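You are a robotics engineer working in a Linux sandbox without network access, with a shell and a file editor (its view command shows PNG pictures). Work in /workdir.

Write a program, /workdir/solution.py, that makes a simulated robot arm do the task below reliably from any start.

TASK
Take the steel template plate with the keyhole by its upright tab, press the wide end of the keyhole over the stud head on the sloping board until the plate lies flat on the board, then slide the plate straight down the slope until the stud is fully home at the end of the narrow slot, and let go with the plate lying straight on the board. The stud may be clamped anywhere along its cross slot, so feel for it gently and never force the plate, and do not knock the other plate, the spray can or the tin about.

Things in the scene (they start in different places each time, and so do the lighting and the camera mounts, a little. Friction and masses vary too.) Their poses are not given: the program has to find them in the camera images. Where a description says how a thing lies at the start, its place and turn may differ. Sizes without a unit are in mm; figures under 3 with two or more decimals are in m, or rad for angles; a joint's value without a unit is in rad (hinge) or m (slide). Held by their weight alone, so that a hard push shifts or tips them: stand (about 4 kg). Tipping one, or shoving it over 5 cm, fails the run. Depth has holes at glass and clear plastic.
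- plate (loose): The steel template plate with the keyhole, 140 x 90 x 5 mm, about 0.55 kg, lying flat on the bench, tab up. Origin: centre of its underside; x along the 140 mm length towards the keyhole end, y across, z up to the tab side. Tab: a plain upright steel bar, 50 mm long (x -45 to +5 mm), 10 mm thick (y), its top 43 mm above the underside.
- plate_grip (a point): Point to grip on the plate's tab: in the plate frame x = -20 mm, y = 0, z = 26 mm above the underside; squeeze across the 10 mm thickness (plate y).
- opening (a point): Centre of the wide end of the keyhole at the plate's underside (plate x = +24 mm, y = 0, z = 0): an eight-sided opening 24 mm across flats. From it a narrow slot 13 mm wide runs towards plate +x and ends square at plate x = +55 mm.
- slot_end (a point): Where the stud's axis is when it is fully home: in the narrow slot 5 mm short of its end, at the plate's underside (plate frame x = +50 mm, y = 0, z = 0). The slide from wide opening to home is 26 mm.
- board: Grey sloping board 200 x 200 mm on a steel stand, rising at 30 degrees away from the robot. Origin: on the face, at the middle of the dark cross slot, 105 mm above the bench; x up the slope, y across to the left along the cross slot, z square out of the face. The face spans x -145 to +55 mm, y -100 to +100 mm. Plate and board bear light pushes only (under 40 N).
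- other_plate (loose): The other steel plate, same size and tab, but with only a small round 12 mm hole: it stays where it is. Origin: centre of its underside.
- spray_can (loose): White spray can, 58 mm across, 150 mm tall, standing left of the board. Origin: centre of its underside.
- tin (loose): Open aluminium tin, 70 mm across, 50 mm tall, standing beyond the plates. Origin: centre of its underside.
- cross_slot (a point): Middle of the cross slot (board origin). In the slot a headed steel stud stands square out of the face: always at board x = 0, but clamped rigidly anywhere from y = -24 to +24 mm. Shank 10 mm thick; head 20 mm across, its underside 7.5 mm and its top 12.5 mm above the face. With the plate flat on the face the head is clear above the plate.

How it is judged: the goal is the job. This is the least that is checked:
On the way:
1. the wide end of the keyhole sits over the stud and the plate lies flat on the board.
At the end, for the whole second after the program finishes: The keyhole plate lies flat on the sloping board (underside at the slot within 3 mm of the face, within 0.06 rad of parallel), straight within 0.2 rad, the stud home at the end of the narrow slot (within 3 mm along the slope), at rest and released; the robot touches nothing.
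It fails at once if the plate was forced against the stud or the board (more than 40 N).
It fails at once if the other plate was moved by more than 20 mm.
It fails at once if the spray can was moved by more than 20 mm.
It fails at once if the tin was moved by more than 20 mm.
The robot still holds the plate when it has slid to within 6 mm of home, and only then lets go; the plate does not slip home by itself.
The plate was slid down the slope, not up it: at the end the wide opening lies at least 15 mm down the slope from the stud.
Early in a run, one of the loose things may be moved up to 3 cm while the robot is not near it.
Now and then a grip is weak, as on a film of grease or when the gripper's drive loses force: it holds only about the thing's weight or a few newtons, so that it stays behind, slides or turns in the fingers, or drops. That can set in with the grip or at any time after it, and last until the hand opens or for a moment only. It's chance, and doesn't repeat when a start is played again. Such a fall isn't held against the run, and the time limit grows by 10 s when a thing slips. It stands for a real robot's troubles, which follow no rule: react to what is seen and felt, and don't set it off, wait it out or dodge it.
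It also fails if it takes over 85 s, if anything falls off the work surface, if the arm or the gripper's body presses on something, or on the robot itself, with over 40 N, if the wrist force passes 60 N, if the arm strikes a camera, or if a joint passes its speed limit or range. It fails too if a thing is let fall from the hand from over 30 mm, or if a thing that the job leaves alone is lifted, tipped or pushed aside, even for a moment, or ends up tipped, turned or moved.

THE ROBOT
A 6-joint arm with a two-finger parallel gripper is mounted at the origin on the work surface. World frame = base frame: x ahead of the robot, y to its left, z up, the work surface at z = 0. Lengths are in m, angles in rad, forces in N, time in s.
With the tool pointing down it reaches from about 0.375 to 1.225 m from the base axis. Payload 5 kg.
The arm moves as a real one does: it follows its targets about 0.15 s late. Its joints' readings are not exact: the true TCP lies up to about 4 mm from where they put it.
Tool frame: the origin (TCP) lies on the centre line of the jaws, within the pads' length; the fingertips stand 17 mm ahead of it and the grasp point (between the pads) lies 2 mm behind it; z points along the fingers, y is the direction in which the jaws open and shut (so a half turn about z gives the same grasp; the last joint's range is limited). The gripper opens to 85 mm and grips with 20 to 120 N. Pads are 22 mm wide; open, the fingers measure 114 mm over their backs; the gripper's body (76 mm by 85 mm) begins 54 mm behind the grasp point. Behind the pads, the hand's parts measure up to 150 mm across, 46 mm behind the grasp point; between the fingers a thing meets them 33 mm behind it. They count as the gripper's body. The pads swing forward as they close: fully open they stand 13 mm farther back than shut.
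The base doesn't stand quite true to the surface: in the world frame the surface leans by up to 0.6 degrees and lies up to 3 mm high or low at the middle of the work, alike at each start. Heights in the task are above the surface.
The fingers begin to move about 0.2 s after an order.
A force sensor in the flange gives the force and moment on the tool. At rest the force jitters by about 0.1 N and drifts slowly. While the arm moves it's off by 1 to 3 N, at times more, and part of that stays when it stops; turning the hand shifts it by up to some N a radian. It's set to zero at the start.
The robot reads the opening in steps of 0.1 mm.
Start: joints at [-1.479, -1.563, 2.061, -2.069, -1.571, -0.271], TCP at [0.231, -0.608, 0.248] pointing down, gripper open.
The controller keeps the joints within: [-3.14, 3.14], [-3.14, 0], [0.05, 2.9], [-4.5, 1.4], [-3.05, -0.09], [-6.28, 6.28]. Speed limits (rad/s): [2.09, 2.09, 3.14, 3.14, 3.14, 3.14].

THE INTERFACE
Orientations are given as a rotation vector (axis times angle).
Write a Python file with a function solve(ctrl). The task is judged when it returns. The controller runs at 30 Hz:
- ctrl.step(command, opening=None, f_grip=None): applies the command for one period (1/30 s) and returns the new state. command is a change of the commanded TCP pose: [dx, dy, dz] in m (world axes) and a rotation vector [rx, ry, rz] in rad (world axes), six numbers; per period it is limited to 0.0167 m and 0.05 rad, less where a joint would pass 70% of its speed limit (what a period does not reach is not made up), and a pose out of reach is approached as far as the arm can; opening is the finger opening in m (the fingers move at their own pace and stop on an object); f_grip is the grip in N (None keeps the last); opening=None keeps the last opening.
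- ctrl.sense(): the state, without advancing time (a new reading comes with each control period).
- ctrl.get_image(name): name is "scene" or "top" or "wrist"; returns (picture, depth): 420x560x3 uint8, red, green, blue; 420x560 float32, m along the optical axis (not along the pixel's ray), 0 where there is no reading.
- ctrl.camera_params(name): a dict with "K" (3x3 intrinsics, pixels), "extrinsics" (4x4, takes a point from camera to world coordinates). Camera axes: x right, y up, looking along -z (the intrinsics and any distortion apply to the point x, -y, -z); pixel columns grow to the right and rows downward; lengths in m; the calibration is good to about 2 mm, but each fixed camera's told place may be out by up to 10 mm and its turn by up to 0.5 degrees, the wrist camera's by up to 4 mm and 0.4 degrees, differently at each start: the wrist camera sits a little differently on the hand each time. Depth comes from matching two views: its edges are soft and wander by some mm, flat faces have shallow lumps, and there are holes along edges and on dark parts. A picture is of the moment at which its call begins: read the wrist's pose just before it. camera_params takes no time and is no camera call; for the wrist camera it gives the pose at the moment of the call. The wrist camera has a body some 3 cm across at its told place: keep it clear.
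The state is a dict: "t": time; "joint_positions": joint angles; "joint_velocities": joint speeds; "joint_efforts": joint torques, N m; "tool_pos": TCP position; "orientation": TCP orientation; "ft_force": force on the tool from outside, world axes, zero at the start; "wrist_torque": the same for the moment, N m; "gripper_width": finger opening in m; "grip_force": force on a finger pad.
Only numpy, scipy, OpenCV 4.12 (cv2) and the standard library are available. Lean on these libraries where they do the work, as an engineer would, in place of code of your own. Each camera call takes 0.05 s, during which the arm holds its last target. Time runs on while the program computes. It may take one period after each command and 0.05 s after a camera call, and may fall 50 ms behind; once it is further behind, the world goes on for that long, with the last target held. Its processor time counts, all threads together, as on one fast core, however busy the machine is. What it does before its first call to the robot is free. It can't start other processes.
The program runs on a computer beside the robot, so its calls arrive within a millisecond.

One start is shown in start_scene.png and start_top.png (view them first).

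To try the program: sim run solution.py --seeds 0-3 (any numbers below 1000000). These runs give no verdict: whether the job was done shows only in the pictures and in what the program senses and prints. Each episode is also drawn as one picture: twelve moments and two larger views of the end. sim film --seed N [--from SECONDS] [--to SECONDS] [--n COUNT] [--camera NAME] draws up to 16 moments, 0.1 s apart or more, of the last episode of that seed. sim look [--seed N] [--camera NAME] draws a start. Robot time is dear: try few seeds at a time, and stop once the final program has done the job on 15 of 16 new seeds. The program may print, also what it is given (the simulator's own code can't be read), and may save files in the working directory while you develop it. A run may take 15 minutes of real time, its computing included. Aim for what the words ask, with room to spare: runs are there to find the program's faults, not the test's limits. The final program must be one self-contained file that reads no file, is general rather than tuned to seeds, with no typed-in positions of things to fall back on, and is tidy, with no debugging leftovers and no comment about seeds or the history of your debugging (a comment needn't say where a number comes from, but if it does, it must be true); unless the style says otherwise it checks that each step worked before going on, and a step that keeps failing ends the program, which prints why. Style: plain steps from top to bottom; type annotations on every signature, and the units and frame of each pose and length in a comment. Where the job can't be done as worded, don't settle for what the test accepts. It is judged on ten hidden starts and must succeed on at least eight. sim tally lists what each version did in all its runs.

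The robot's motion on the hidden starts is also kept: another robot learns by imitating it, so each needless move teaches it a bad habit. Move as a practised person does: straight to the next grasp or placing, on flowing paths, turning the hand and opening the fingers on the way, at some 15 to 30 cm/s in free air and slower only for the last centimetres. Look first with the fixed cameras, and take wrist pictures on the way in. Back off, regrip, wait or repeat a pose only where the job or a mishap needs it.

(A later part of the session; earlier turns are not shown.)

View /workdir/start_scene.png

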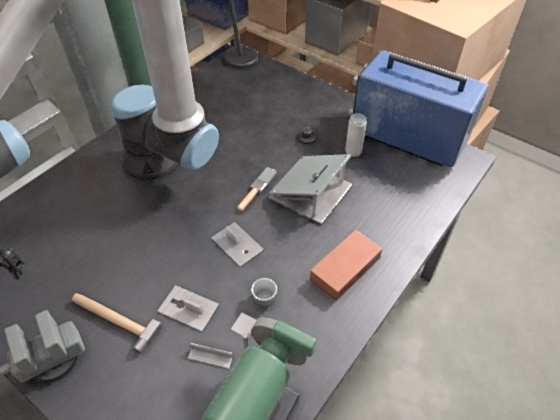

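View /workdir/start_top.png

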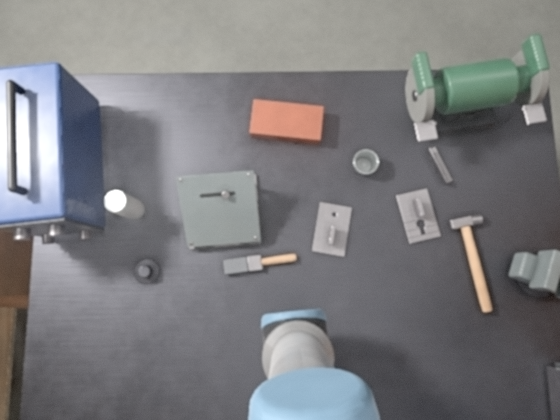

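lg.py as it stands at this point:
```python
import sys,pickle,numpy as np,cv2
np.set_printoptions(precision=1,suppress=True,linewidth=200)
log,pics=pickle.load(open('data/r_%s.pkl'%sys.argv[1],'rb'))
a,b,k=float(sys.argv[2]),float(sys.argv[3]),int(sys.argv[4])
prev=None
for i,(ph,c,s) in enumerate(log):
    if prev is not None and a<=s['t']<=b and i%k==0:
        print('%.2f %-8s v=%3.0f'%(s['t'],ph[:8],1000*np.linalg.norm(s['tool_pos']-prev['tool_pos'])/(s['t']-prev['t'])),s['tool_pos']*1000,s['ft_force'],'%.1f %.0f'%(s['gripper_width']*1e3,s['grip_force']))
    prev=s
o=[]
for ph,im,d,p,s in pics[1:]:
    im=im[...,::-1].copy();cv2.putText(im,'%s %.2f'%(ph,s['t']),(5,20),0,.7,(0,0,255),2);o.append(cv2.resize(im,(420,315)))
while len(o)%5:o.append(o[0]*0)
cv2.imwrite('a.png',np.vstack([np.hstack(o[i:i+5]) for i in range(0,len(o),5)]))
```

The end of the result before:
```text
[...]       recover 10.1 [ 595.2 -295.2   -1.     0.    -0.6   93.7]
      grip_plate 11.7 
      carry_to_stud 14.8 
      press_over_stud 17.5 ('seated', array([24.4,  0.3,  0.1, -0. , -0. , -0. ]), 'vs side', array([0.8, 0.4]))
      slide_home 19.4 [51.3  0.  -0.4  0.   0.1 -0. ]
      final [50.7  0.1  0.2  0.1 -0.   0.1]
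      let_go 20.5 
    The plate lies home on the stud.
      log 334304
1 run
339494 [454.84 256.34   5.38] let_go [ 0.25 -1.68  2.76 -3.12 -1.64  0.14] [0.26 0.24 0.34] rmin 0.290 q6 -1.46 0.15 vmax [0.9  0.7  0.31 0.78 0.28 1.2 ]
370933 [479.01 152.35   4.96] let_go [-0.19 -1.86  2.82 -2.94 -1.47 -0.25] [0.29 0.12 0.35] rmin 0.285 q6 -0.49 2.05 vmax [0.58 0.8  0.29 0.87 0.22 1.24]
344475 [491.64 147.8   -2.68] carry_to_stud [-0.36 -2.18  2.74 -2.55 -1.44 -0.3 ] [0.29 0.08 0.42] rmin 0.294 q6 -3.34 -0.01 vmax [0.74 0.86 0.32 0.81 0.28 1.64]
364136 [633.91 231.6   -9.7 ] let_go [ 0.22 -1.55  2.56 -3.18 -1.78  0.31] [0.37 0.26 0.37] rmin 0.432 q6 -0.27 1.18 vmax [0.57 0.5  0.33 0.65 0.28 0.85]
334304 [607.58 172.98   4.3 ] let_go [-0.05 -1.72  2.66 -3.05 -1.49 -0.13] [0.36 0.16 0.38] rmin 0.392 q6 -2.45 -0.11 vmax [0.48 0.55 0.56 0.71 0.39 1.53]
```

```bash
cd /workdir; python3 lg.py 370933 0 0 1; cp a.png a2.png; python3 lg.py 334304 5.6 10.2 2; python3 -c "
import cv2,numpy as np
cv2.imwrite('a.png',np.vstack([cv2.imread('a2.png'),cv2.imread('a.png')]))"
```

View /workdir/a.png

```bash
cd /workdir; sed -n '/the arm$/,$p' solution.py | tail -n +1 | awk '/^# -+ the arm/{p=1} p'
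```

```text
5.61 carry_to v=247 [ 583.9 -259.4  179.2] [ 3.1 -0.4 -3.1] 8.8 79
5.67 carry_to v=258 [ 580.5 -242.7  180.2] [ 2.4  0.4 -5.6] 8.8 79
5.74 carry_to v=262 [ 577.  -225.7  180.8] [ 3.4  0.2 -4.7] 8.8 79
5.86 carry_to v=251 [ 571.1 -196.6  181.4] [1.7 2.4 1.1] 10.3 0
5.92 carry_to v=179 [ 568.7 -184.5  181.7] [  9.5   0.6 -20.4] 9.2 15
5.99 carry_to v=190 [ 565.9 -171.8  181.7] [ 2.2  7.  -2.9] 6.3 80
6.06 recover  v=  7 [ 565.  -168.3  181.5] [ 0.2  5.4 -5.4] 6.3 80
6.12 recover  v=112 [ 566.4 -174.9  181.4] [ 3.  -1.4 -5.1] 6.3 80
6.19 recover  v= 68 [ 567.6 -180.2  181.4] [ 4.3  0.  -4.3] 6.3 80
6.26 recover  v= 29 [ 568.  -182.7  181.3] [ 3.2  0.2 -4.5] 6.3 80
6.33 recover  v= 12 [ 568.2 -183.7  181.3] [ 3.4  0.7 -4.5] 6.3 80
6.54 set_down v=  0 [ 568.3 -184.2  181.2] [ 3.3  0.7 -4.5] 6.3 80
6.61 set_down v=  3 [ 568.3 -184.4  181.3] [ 3.7  0.6 -4.3] 6.3 80
6.67 set_down v= 16 [ 568.4 -185.1  181.5] [ 2.8  0.9 -4. ] 6.3 80
6.74 set_down v= 41 [ 568.8 -187.2  182.3] [ 3.   2.1 -5.1] 6.3 80
6.81 set_down v= 81 [ 569.6 -191.5  183.9] [ 2.9  0.5 -5.4] 6.3 80
6.88 set_down v=126 [ 571.  -198.5  186.5] [ 1.9  2.1 -6.3] 6.3 80
6.94 set_down v=172 [ 573.  -208.3  190.4] [ 4.   2.1 -4.8] 6.3 80
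7.01 set_down v=213 [ 575.5 -220.7  195.3] [ 4.2  1.2 -5.3] 6.3 80
7.08 set_down v=239 [ 578.4 -234.9  200.8] [ 2.4  0.9 -6.2] 6.3 80
7.14 set_down v=250 [ 581.5 -250.   206.8] [ 2.6  0.1 -3.1] 6.3 80
7.21 set_down v=249 [ 584.6 -265.4  212.4] [ 2.8  0.5 -4.9] 6.3 80
7.28 set_down v=228 [ 587.5 -280.1  216.7] [ 5.   0.5 -4.2] 6.3 80
7.34 set_down v=192 [ 590.1 -293.2  218.2] [ 4.1  0.8 -3.2] 6.3 80
7.41 set_down v=162 [ 592.1 -303.9  215.9] [ 4.9  0.3 -3.8] 6.3 80
7.47 set_down v=162 [ 593.7 -311.9  209.2] [ 3.8 -0.7 -2.9] 6.3 80
7.54 set_down v=190 [ 594.6 -317.   198.3] [ 1.6  0.7 -2.2] 6.3 80
7.61 set_down v=226 [ 595.  -319.8  184.1] [ 2.4  1.3 -3.4] 6.3 80
7.67 set_down v=242 [ 595.1 -321.   168.2] [ 2.1  1.6 -5. ] 6.3 80
7.74 set_down v=237 [ 595.1 -321.5  152.2] [ 2.7  3.3 -4.8] 6.3 80
7.81 set_down v=213 [ 595.  -321.6  137.5] [ 1.9  2.2 -4.8] 6.3 80
7.88 set_down v=172 [ 594.8 -321.6  125.4] [ 2.5  1.6 -4.7] 6.3 80
7.94 set_down v=120 [ 594.7 -321.6  116.4] [ 2.6  1.6 -5.1] 6.3 80
8.01 set_down v= 78 [ 594.6 -321.5  110.4] [ 3.3  1.2 -4.3] 6.3 80
8.12 set_down v= 21 [ 594.7 -321.6  106. ] [ 2.9  1.6 -4.9] 6.3 80
8.19 set_down v=  9 [ 594.7 -321.6  105.2] [ 2.   1.8 -4.7] 6.3 80
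8.26 set_down v=  8 [ 594.8 -321.7  104.7] [ 3.3  2.  -4.4] 6.3 80
8.32 set_down v= 16 [ 594.8 -321.7  103.8] [ 3.8  1.9 -4.4] 6.3 80
8.39 set_down v= 29 [ 594.9 -321.7  102.1] [ 2.4  1.6 -4.2] 6.3 80
8.46 set_down v= 45 [ 594.9 -321.7   99.3] [ 2.5  2.3 -5. ] 6.3 80
8.53 set_down v= 62 [ 594.9 -321.7   95.5] [ 2.9  0.4 -5. ] 6.3 80
8.59 set_down v= 74 [ 595.  -321.7   90.7] [ 3.   1.1 -3.9] 6.3 80
8.66 set_down v= 84 [ 594.9 -321.7   85.3] [ 3.3  3.3 -4.7] 6.3 80
8.72 set_down v= 87 [ 594.9 -321.6   79.5] [ 2.4  1.9 -3.5] 6.3 80
8.79 set_down v= 82 [ 594.9 -321.5   73.9] [ 3.   2.7 -4.2] 6.3 80
8.86 set_down v= 72 [ 594.9 -321.5   68.9] [ 2.8  1.5 -4.1] 6.3 80
8.93 set_down v= 58 [ 594.8 -321.4   64.8] [ 3.6  2.3 -5.2] 6.3 80
8.99 set_down v= 42 [ 594.8 -321.4   61.7] [ 4.   1.2 -5.4] 6.3 80
9.06 set_down v= 25 [ 594.8 -321.4   59.8] [ 2.9  1.7 -4.9] 6.3 80
9.12 set_down v= 13 [ 594.8 -321.4   58.7] [ 3.4  2.2 -4. ] 6.3 80
9.19 set_down v=  8 [ 594.9 -321.4   58.1] [ 2.8  2.8 -4.4] 6.3 80
9.26 set_down v=  7 [ 594.9 -321.4   57.6] [ 3.6  1.6 -4.6] 6.3 80
9.32 set_down v=  6 [ 594.9 -321.4   57.2] [ 3.8  2.  -4.8] 6.3 80
9.39 set_down v=  6 [ 594.9 -321.4   56.8] [ 3.8  1.5 -4.2] 6.3 80
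9.46 set_down v=  6 [ 594.9 -321.4   56.4] [ 4.3  1.4 -4.4] 6.3 80
9.53 set_down v=  6 [ 594.9 -321.4   56. ] [ 4.1  1.8 -4.5] 6.3 80
9.59 set_down v=  6 [ 594.9 -321.4   55.6] [ 3.5  1.8 -4.5] 6.3 80
9.66 set_down v=  6 [ 594.9 -321.4   55.2] [ 3.7  2.2 -4.5] 6.3 80
9.72 set_down v=  4 [ 595.  -321.5   54.9] [1.9 2.5 3.1] 6.3 81
9.79 set_down v=  4 [ 595.2 -321.7   54.9] [1.7 2.8 5.4] 6.3 81
9.86 set_down v=  1 [ 595.2 -321.7   55. ] [ 3.1  2.  -1. ] 6.3 80
9.93 set_down v=  2 [ 595.1 -321.6   55. ] [ 3.6  1.8 -2.4] 6.3 80
9.99 set_down v=  3 [ 595.  -321.5   54.9] [ 3.2  1.7 -2.7] 10.0 5
10.06 set_down v=  4 [ 595.1 -321.6   55.1] [3.8 1.6 1. ] 19.6 0
```

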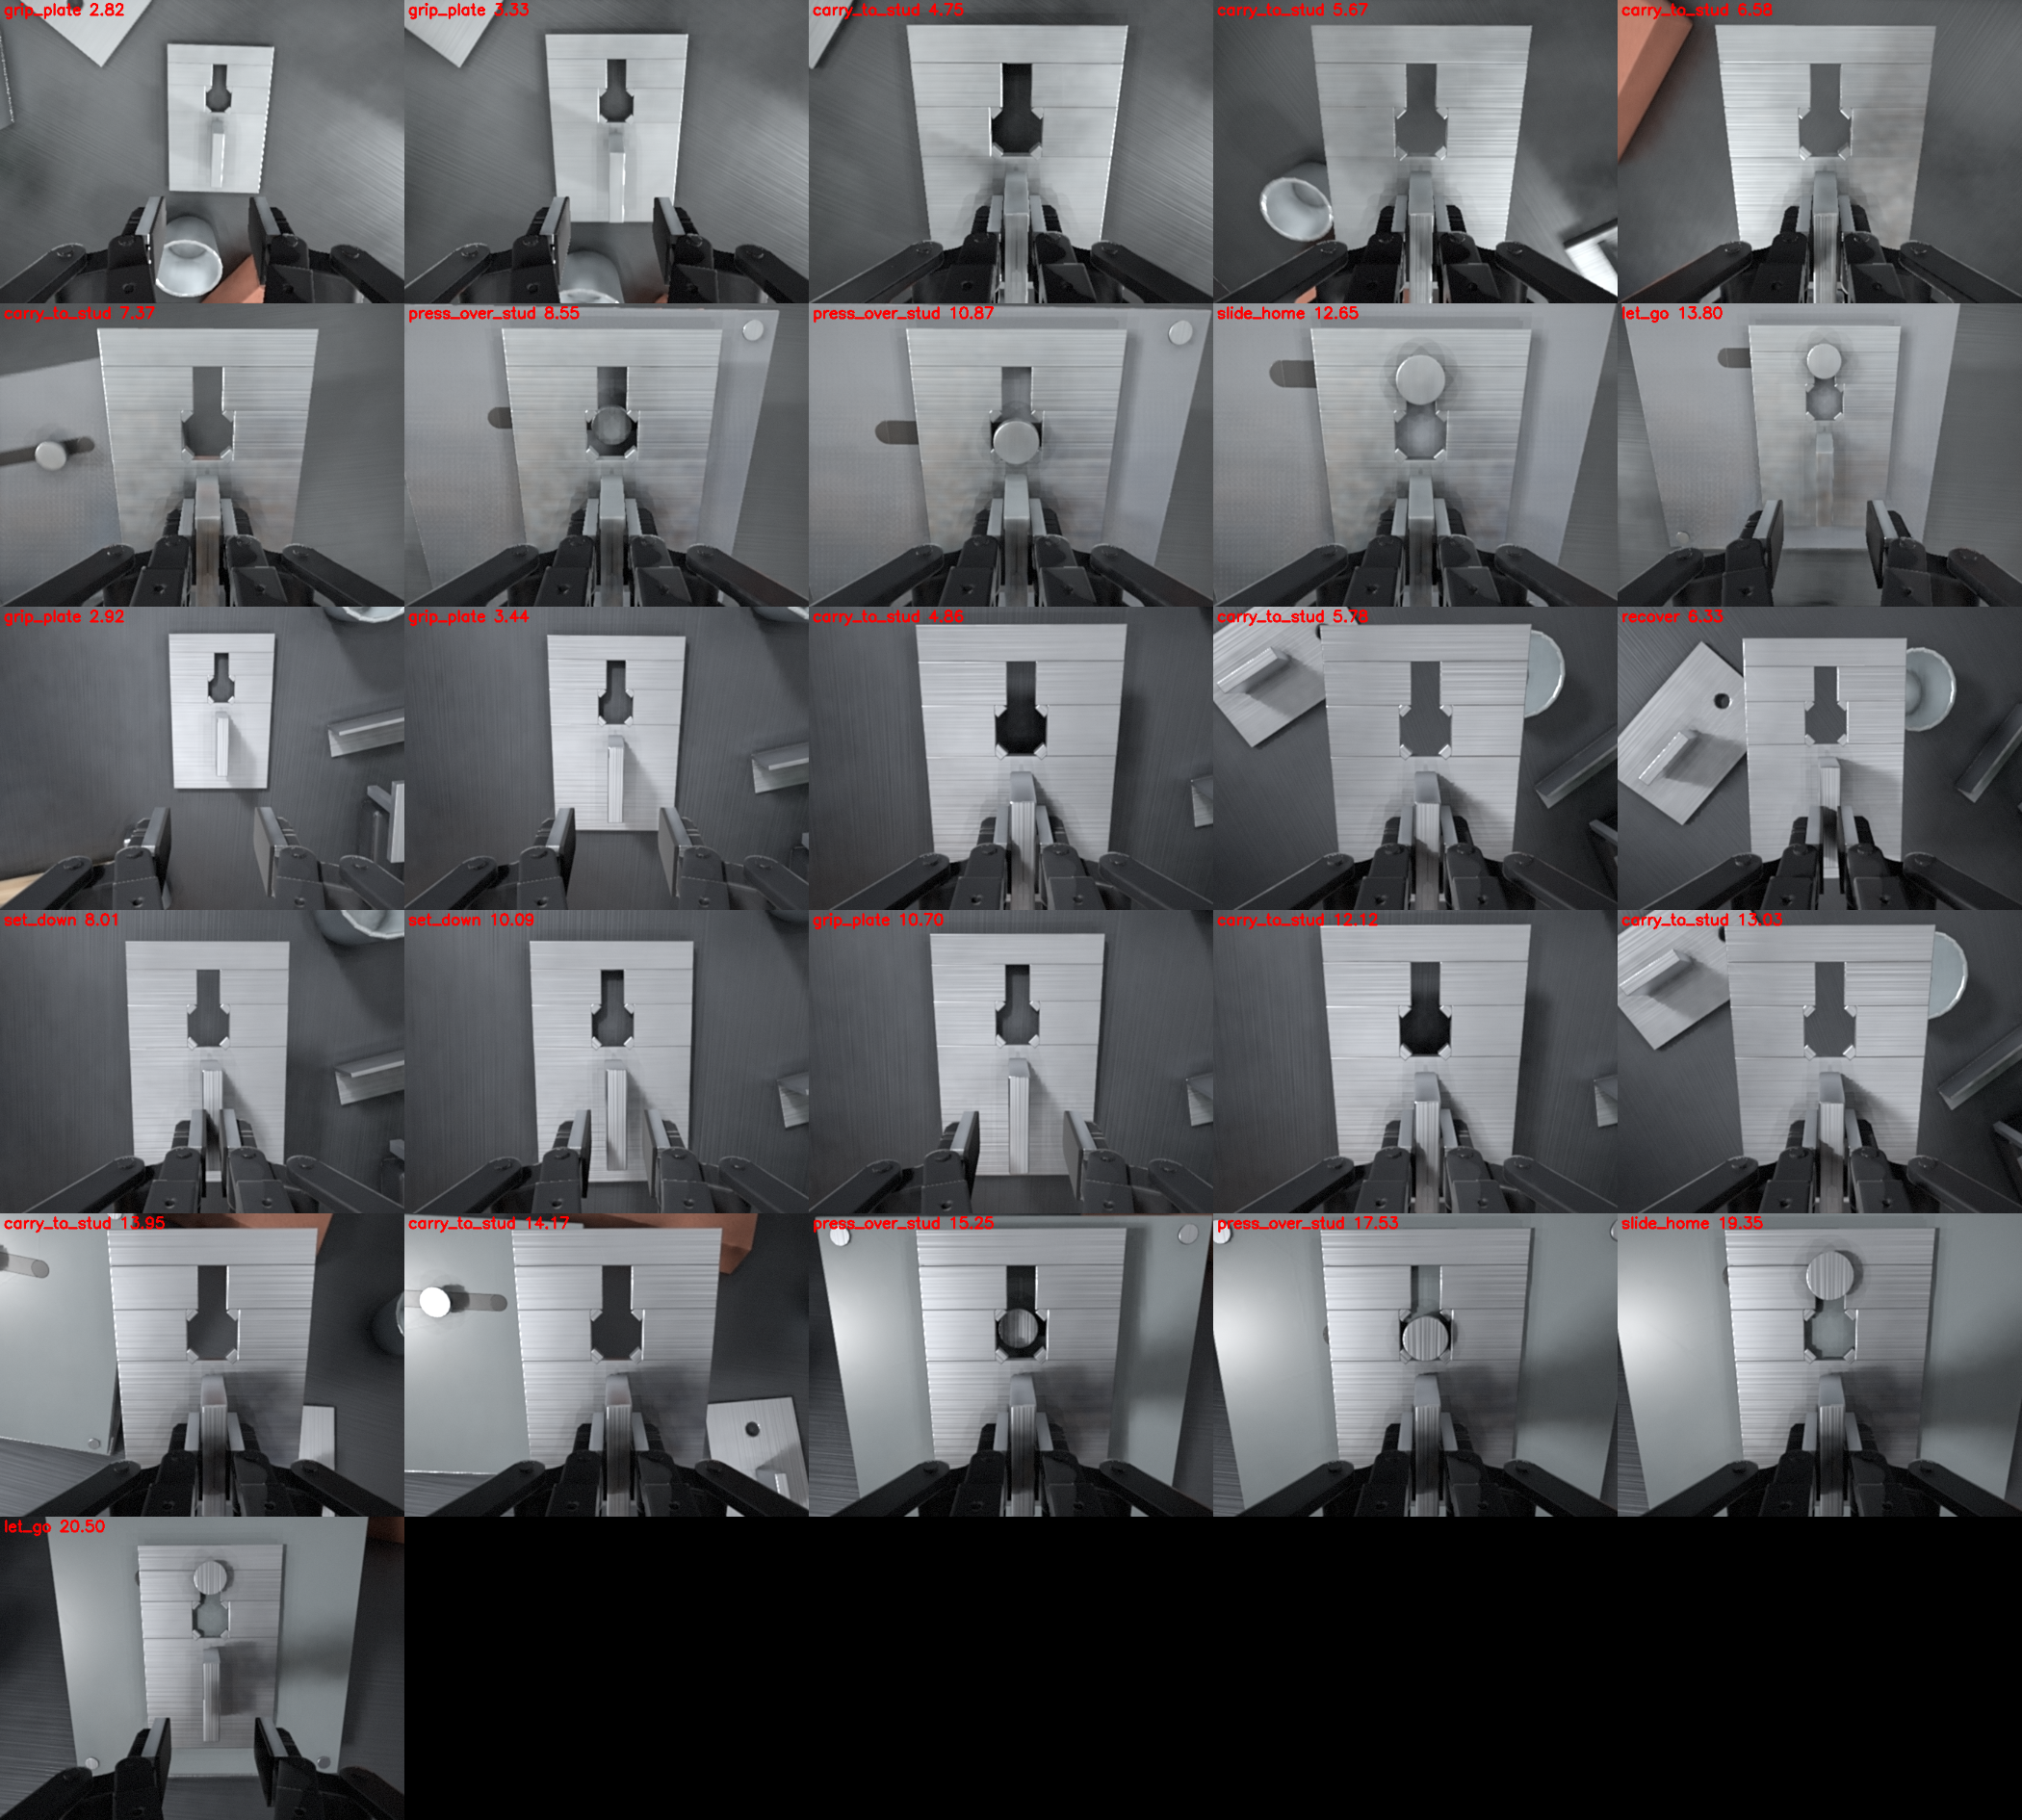

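```text
# ---------------------------------------------------------------- the arm

TOOL_TO_HAND = pose(rotvec=(np.pi, 0, 0))
WRIST = (0.0, 0.0, 0.27)  # m, hand frame
MIN_WRIST_RADIUS = 0.30  # m from the base axis; nearer, a low hand folds the arm on to itself


def coordinates(hand: Pose, near: float) -> Array:
    """World position (m), two tilts and the spin (rad) of a hand pose.

    The spin is taken within half a turn of `near` (rad).
    """
    angles = Rotation.from_matrix(hand[:3, :3]).as_euler("XYZ")
    angles[2] = near + (angles[2] - near + np.pi) % (2 * np.pi) - np.pi
    return np.r_[hand[:3, 3], angles]


def pose_at(place: Array) -> Pose:
    """The hand pose that has these coordinates."""
    return pose(place[:3], Rotation.from_euler("XYZ", place[3:]).as_rotvec())


class Arm:
    """Moves the hand by smooth strokes, which add up where they overlap in time."""

    def __init__(self, ctrl: Any, grasp: Pose) -> None:
        self.ctrl = ctrl
        self.grasp = grasp  # the hand as it should grip, in the plate frame
        self.state = ctrl.sense()
        self.command = coordinates(self.hand(), 0.0)  # where the hand has been told to be
        self.plan = np.zeros((0, 6))  # change of the coordinates in each coming period
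        self.last_step = np.zeros(3)  # m, world
        self.opening = OPEN_WIDTH  # m
        self.held: Pose | None = None  # the plate, in the hand frame
        self.forces = deque([self.state["ft_force"]], maxlen=30)  # N, world; the latest last

    def hand(self) -> Pose:
        """Where the hand is now."""
        return pose(self.state["tool_pos"], self.state["orientation"]) @ TOOL_TO_HAND

    def goal(self) -> Array:
        """Coordinates at which the planned strokes end."""
        return self.command + self.plan.sum(axis=0)

    def goal_moved(self, x: float = 0.0, z: float = 0.0) -> Pose:
        """The hand's pose at the plan's end, moved (m) along the axes of a well-held plate."""
        return pose_at(self.goal()) @ inv(self.grasp) @ shift(x, 0, z) @ self.grasp

    def time_left(self) -> float:
        """Time (s) until the planned strokes end."""
        return len(self.plan) * PERIOD

    def stroke(self, hand: Pose, duration: float = 0.0, delay: float = 0.0,
               spin_near: float | None = None) -> None:
        """Plan a stroke that moves the plan's end to this hand pose.

        It starts after the delay (s) and lasts at least the duration (s).
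        """
        goal = self.goal()
        change = coordinates(hand, goal[5] if spin_near is None else spin_near) - goal
        cruise = max(norm(change[:3]) / SPEED, norm(change[3:]) / TURN_SPEED)
        duration = max(duration, cruise + min(cruise, RAMP), 0.2)
        first, count = round(max(delay, 0.0) / PERIOD), round(duration / PERIOD)
        speeds = tukey(count + 2, min(1.0, 2 * RAMP / duration))[1:-1]
        self.plan = np.pad(self.plan, ((0, max(0, first + count - len(self.plan))), (0, 0)))
        self.plan[first:first + count] += np.outer(speeds / speeds.sum(), change)

    def nudge(self, seen: Pose, wanted: Pose, duration: float) -> None:
        """Plan a stroke (s) that moves the held plate as from the seen pose to the wanted."""
        self.stroke(wanted @ inv(seen) @ pose_at(self.goal()), duration)

    def tick(self, extra: ArrayLike = (0, 0, 0)) -> None:
        """Carry out one period of the plan, plus an extra displacement (m, world)."""
        target = self.command + self.plan[:1].sum(axis=0) + np.r_[extra, 0, 0, 0]
        turn = rotvec_of(pose_at(target) @ inv(pose_at(self.command)))
        self.last_step = target[:3] - self.command[:3]
        self.state = self.ctrl.step(np.r_[self.last_step, turn], self.opening, GRIP_FORCE)
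        self.command, self.plan = target, self.plan[1:]
        self.forces.append(self.state["ft_force"])

    def check(self) -> None:
        """Make sure that the hand has hit nothing and has not lost the plate."""
        if norm(self.forces[-1] - np.median(self.forces, axis=0)) > BUMP_FORCE:
            self.back_off(self.command[:3] - self.state["tool_pos"])
            raise Mishap("the hand met something")
        if self.held is not None and not self.grips_tab():
            raise Mishap("the plate left the fingers")

    def advance(self) -> None:
        """Carry out one period of the plan and check it."""
        self.tick()
        self.check()

    def run(self, until: float = 0.0) -> None:
        """Follow the plan until only so much time (s) of it is left."""
        while self.time_left() > until:
            self.advance()

    def cancel(self) -> None:
        """Drop the planned strokes."""
        self.plan = self.plan[:0]

    def back_off(self, lead: Array) -> None:
        """Drop the plan and take back the lead (m, world) that the command has on the arm."""
        self.cancel()
        periods = int(norm(lead) / 0.015) + 1
        for _ in range(periods):
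            self.tick(-lead / periods)

    def feel(self, direction: Array, profile: list[tuple[float, float]], limit: float) -> bool:
        """Move along a world direction until the force against it has grown by the limit (N).

        The profile pairs distances (m) from here with speeds (m/s); the move ends at the
        last distance at the latest. Returns whether something was felt.
        """
        marks, speeds = zip(*profile)
        start, free = self.hand()[:3, 3], np.median(list(self.forces)[-11:], axis=0)
        for _ in range(round(10 / PERIOD)):
            lead = self.last_step * LAG / PERIOD  # m, world
            ahead = (self.hand()[:3, 3] + lead - start) @ direction  # m
            if ahead >= marks[-1]:
                break
            self.tick(direction * np.interp(ahead, marks, speeds) * PERIOD)
            if (free - (self.forces[-1] + self.forces[-2]) / 2) @ direction > limit:
                self.back_off(lead)
                return True
            self.check()
        return False

    def stop(self) -> None:
        """Drop the plan and come to rest."""
        self.cancel()
        for _ in range(round(2 * LAG / PERIOD)):
            self.tick()
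        self.command = coordinates(self.hand(), self.command[5])

    def grips_tab(self) -> bool:
        """Whether the fingers stand as far apart as the tab is thick."""
        return 0.006 < self.state["gripper_width"] < 0.013

    def close(self) -> None:
        """Close the fingers on the tab."""
        self.opening = 0.0
        widths = deque(maxlen=3)  # m
        for _ in range(round(1.5 / PERIOD)):
            self.advance()
            widths.append(self.state["gripper_width"])
            if widths[0] < 0.013 and np.ptp(widths) < 0.0003:
                break
        if not self.grips_tab():
            raise Mishap("the fingers missed the tab")

    def open(self) -> None:
        """Open the fingers until they are clear of the tab."""
        self.opening, self.held = OPEN_WIDTH, None
        for _ in range(round(1.5 / PERIOD)):
            if self.state["gripper_width"] > 0.020:
                return
            self.tick()
        raise Failure("the fingers do not open")

    def look(self) -> View:
        """A wrist picture; hand() then gives the hand's pose in it."""
        self.state = self.ctrl.sense()
        return take_view(self.ctrl, "wrist")


# ---------------------------------------------------------------- the steps


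def choose_grasp(stud: Pose) -> Pose:
    """The hand's pose on the tab, in the plate frame.

    The fingers stand square to the plate. Only for a board close to the base do they lean
    towards the keyhole, which keeps the elbow from folding to its limit.
    """
    lean = np.interp(norm(stud[:2, 3]), (0.49, 0.545), (0.15, 0.0))  # rad
    return pose(TCP_ON_TAB + lean * np.array([0.050, 0.0, 0.010]), (0, lean, 0))


def see_held_plate(arm: Arm, distance: float, angle: float) -> tuple[View, Pose]:
    """A wrist picture and the held plate's pose in it.

    The plate may have moved in the fingers by up to a distance (m) and an angle (rad).
    """
    view = arm.look()
    expected = arm.hand() @ arm.held
    plate = track_plate(view, expected)
    if plate is None or differs(plate, expected, 0.003, 0.05):
        plate = find_plate(view, expected, 0.5)
    if plate is None or differs(plate @ arm.grasp, arm.hand(), distance, angle):
        raise Mishap("the plate slipped in the fingers")
    arm.held = inv(arm.hand()) @ plate
    return view, plate


def travel(arm: Arm, hand: Pose, spin_near: float | None = None) -> None:
    """Plan the way to a hand pose in free air, rising clear of the things on the bench first."""
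    height = arm.hand()[2, 3]  # m, world
    if height < CLEAR_HEIGHT - 0.02:
        rise = min(CLEAR_HEIGHT, hand[2, 3]) - height  # m
        arm.stroke(arm.goal_moved(z=max(rise, 0.05)), 0.8)
    arm.stroke(hand, 0.8, arm.time_left() - RAMP, spin_near)


def see_lying_plate(arm: Arm, guess: Pose) -> Pose:
    """Exact pose of the plate that should lie at about the guessed pose, below the hand."""
    plate = find_plate(arm.look(), guess, 0.45)
    if plate is None:
        raise Mishap("the keyhole plate is not where it was expected")
    return plate


def grip_plate(arm: Arm, plate: Pose) -> Pose:
    """Grip the tab of the plate that lies at about this pose; returns its exact pose."""
    away = inv(plate @ arm.grasp) @ arm.hand()  # the hand, seen from where it is to grip
    tab_in_the_way = away[2, 3] < 0.04 and abs(away[1, 3]) > 0.012
    if tab_in_the_way or norm(away[:2, 3]) > 0.04 or norm(rotvec_of(away)) > 0.3:
        # Spinning towards the board's heading keeps the last joint within its range.
        travel(arm, plate @ arm.grasp @ shift(z=0.16), spin_near=arm.command[5] / 2)
        arm.stroke(plate @ arm.grasp @ shift(z=0.09), 1.0, arm.time_left() - RAMP)
        arm.run(until=0.55)
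        plate = see_lying_plate(arm, plate)

    # Line up and come down, looking once more on the way in case the plate has been moved.
    for _ in range(3):
        away = inv(plate @ arm.grasp) @ pose_at(arm.goal())
        height = max(away[2, 3], 0.0)  # m above the grasp
        arm.stroke(plate @ arm.grasp @ shift(z=height), 0.45)
        arm.stroke(plate @ arm.grasp, 0.6 + 4 * height, 0.25 if height < 0.07 else 0.0)
        arm.run(until=0.5)
        before, plate = plate, see_lying_plate(arm, plate)
        if not differs(before, plate, 0.006, 0.1):
            break
        arm.cancel()
    else:
        raise Mishap("the plate keeps moving")
    arm.stroke(plate @ arm.grasp, 0.3)
    arm.run(until=0.1)
    arm.close()
    arm.held = inv(arm.hand()) @ plate
    return plate


def over_stud(arm: Arm, stud: Pose, height: float, aside: float = 0.0) -> Pose:
    """Hand pose that holds the opening at a height (m) over the face, aside (m) of the stud."""
    return stud @ shift(-OPENING_X, aside, height) @ inv(arm.held)


def carry_to_stud(arm: Arm, stud: Pose) -> Pose:
    """Carry the plate to just over the stud; returns the exact stud frame.

    The way comes in from the side, where the wrist camera sees the stud past the plate.
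    """
    side = np.copysign(0.105, (inv(stud) @ arm.hand())[1, 3])  # m, stud frame
    travel(arm, over_stud(arm, stud, 0.090, side), spin_near=0.0)
    arm.stroke(over_stud(arm, stud, 0.045), 1.1, arm.time_left() - RAMP)

    found = None
    last_look = arm.state["t"] - 0.45  # s; the first look falls just after lift-off
    while arm.time_left() > 0.1:
        arm.advance()
        due = found is None and stud_should_show(arm.ctrl.camera_params("wrist"), stud,
                                                 arm.hand() @ arm.held)
        weak = arm.state["grip_force"] < 0.75 * GRIP_FORCE
        if arm.state["t"] - last_look > (0.2 if due or weak else 0.9):
            last_look = arm.state["t"]
            view, plate = see_held_plate(arm, 0.009, 0.10)
            found = find_stud(view, stud, plate) if due else found
            if due and found is not None:
                arm.stroke(over_stud(arm, found, HOVER), arm.time_left())

    for aside in (side, 0.75 * side, 1.25 * side):
        if found is not None:
            return found
        arm.stroke(over_stud(arm, stud, 0.090, aside), 0.8)
        arm.run()
        view, plate = see_held_plate(arm, 0.009, 0.10)
        found = find_stud(view, stud, plate)
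        if found is not None:
            arm.stroke(over_stud(arm, found, HOVER), 1.1)
            arm.run(until=0.1)
            return found
    raise Mishap("the wrist camera does not see the stud")


def lies_on_stud(plate: Pose, stud: Pose) -> bool:
    """Whether the plate lies flat on the board with the stud through its keyhole."""
    x, y, z = (inv(plate) @ stud)[:3, 3]  # m, plate frame
    flat = abs(z) < 0.002 and plate[:3, 2] @ stud[:3, 2] > np.cos(0.04)
    return bool(flat and 0.012 < x < 0.056 and abs(y) < 0.012)


def press_over_stud(arm: Arm, stud: Pose) -> tuple[Pose, Pose]:
    """Lower the opening over the head until the plate lies flat; returns plate and stud."""
    down = -stud[:3, 2]
    arm.stroke(arm.goal_moved(z=-0.006), 0.6)
    arm.run(until=0.2)
    for _ in range(4):
        # Centre the opening on the head, as seen through it.
        view, plate = see_held_plate(arm, 0.012, 0.25)
        stud = refine_stud(view, stud, plate)
        height = (inv(stud) @ plate @ shift(x=OPENING_X))[2, 3]  # m
        arm.nudge(plate, stud @ shift(-OPENING_X, 0, height), 0.25)

        # Feel the way down, slowest where the head enters and where the plate lands.
        arm.feel(down, [(height - level, speed) for level, speed in PRESS_SPEEDS], TOUCH_FORCE)
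        view, plate = see_held_plate(arm, 0.012, 0.25)
        if lies_on_stud(plate, stud):
            return plate, refine_stud(view, stud, plate)
        print("The plate did not go down flat; centring it again.")
        arm.stroke(arm.goal_moved(z=0.005), 0.4)
        arm.run()
    raise Mishap("the opening does not go over the stud")


def is_home(plate: Pose, stud: Pose) -> bool:
    """Whether the plate lies flat and straight with the stud at the end of the narrow slot."""
    along = (inv(plate) @ stud)[0, 3]  # m, plate frame
    straight = plate[:3, 0] @ stud[:3, 0] > np.cos(0.1)
    return bool(lies_on_stud(plate, stud) and straight and along > HOME_X - 0.0015)


def slide_home(arm: Arm, plate: Pose, stud: Pose) -> Pose:
    """Slide the plate down the slope until the slot's end meets the stud; returns its pose."""
    downhill = -stud[:3, 0]
    for _ in range(2):
        along, _, gap = (inv(plate) @ stud)[:3, 3]  # m, plate frame
        lined_up = stud @ shift(-along, 0, -gap)
        arm.nudge(plate, lined_up, 0.25 + 2 * norm(rotvec_of(inv(plate) @ lined_up)))
        arm.run(until=0.3)
        way = HOME_X - along  # m
        arm.feel(downhill, [(way - 0.006, 0.025), (way - 0.001, 0.006), (way + 0.003, 0.006)],
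                 1.5 * TOUCH_FORCE)
        _, plate = see_held_plate(arm, 0.020, 0.25)
        if is_home(plate, stud):
            return plate
        print("The stud is not home yet; sliding on.")
    raise Mishap("the plate does not slide home")


def draw_back_up(arm: Arm, plate: Pose, stud: Pose) -> Pose:
    """Draw a plate that slid home by itself back up to the opening; returns its pose."""
    along, _, gap = (inv(plate) @ stud)[:3, 3]  # m, plate frame
    arm.nudge(plate, stud @ shift(-along, 0, 0.001 - gap), 0.4)
    arm.run()
    arm.stroke(arm.goal_moved(x=along - OPENING_X), 1.0)
    arm.run()
    _, plate = see_held_plate(arm, 0.012, 0.25)
    return plate


def let_go(arm: Arm, plate: Pose, stud: Pose) -> None:
    """Open the fingers, draw back from the plate, and see that it stays home."""
    arm.open()
    arm.stroke(arm.goal_moved(z=0.07), 0.8)
    arm.run()
    seen = track_plate(arm.look(), plate)
    if seen is None or not is_home(seen, stud):
        raise Mishap("the plate did not stay home")


def set_down(arm: Arm, rest: Pose) -> None:
    """Put the plate, which sits badly in the fingers, back where it lay (rest)."""
    try:
        if norm((inv(rest) @ arm.hand() @ arm.held)[:2, 3]) > 0.025:
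            above = shift(z=CLEAR_HEIGHT) @ rest @ inv(arm.held)
            travel(arm, above, spin_near=arm.command[5] / 2)
            arm.stroke(rest @ shift(z=0.05) @ inv(arm.held), 0.9, arm.time_left() - RAMP)
            arm.run()
            see_held_plate(arm, 0.05, 1.0)
        arm.stroke(rest @ shift(z=0.003) @ inv(arm.held), 1.0)
        arm.run()
        arm.feel(-rest[:3, 2], [(0.008, 0.006)], TOUCH_FORCE)
    except Mishap as mishap:
        print(f"While the plate was being set down, {mishap}.")
        arm.stop()


def nearly_home(plate: Pose, stud: Pose) -> bool:
    """Whether the plate lies on the stud with less than a third of the slide left."""
    return bool(lies_on_stud(plate, stud) and (inv(plate) @ stud)[0, 3] > HOME_X - 0.008)


def recover(arm: Arm, rest: Pose, stud: Pose, park: Pose) -> Pose:
    """Find the plate again after a mishap; returns its pose.

    The hand lets go, except where the plate would then slide home by itself.
    """
    arm.stop()
    if not arm.grips_tab():
        arm.open()
    plate = find_plate(arm.look(), arm.hand() @ inv(arm.grasp))
    if arm.held is not None:
        if plate is not None:
            arm.held = inv(arm.hand()) @ plate
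        plate = arm.hand() @ arm.held
        if lies_on_stud(plate, stud) and not nearly_home(plate, stud):
            return plate
        if not lies_on_stud(plate, stud) and differs(plate, rest, 0.004, 0.1):
            set_down(arm, rest)
    if arm.opening < OPEN_WIDTH:
        arm.open()
        plate = find_plate(arm.look(), arm.hand() @ inv(arm.grasp))
    if plate is None:
        # Look down from higher up; what falls on the board slides off its foot.
        x, y, _, _, _, spin = arm.command
        if np.hypot(x - stud[0, 3], y - stud[1, 3]) < 0.17:
            x = stud[0, 3] - 0.14
        travel(arm, pose((x, y, 0.26), (0, 0, spin)))
        arm.run()
        plate = find_plate(arm.look(), shift(x, y))
    if plate is None:
        travel(arm, park, spin_near=0.0)
        arm.run()
        plate = find_plate_on_bench(take_top_view(arm.ctrl))
    too_near = norm(apply(plate @ arm.grasp, WRIST)[:2]) < MIN_WRIST_RADIUS
    if too_near and not lies_on_stud(plate, stud):
        raise Failure("the plate has come to lie too near the base for the arm to reach it")
    return plate


def hang_plate(ctrl: Any) -> None:
    """Do the whole job, gripping the plate afresh after a mishap."""
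    view = take_top_view(ctrl)
    stud = find_stud_roughly(view)
    plate = rest = find_plate_on_bench(view)  # rest: a free place on the bench
    arm = Arm(ctrl, choose_grasp(stud))
    park = arm.hand()  # out of the top camera's way

    for _ in range(ATTEMPTS):
        try:
            if arm.held is None:
                plate = grip_plate(arm, plate)
            if plate[2, 3] < 0.010 and plate[2, 2] > np.cos(0.04):
                rest = plate
            if nearly_home(plate, stud):
                plate = draw_back_up(arm, plate, stud)
            elif not lies_on_stud(plate, stud):
                stud = carry_to_stud(arm, stud)
                plate, stud = press_over_stud(arm, stud)
            plate = slide_home(arm, plate, stud)
            let_go(arm, plate, stud)
            return
        except Mishap as mishap:
            print(f"At {arm.state['t']:.1f} s {mishap}.")
            plate = recover(arm, rest, stud, park)
    raise Failure(f"{ATTEMPTS} attempts went wrong")


def solve(ctrl: Any) -> None:
    """Entry point: hang the plate, or say why that could not be done."""
    try:
        hang_plate(ctrl)
        print("The plate lies home on the stud.")
    except (Failure, Mishap) as reason:
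        print(f"Stopped: {reason}.")
```

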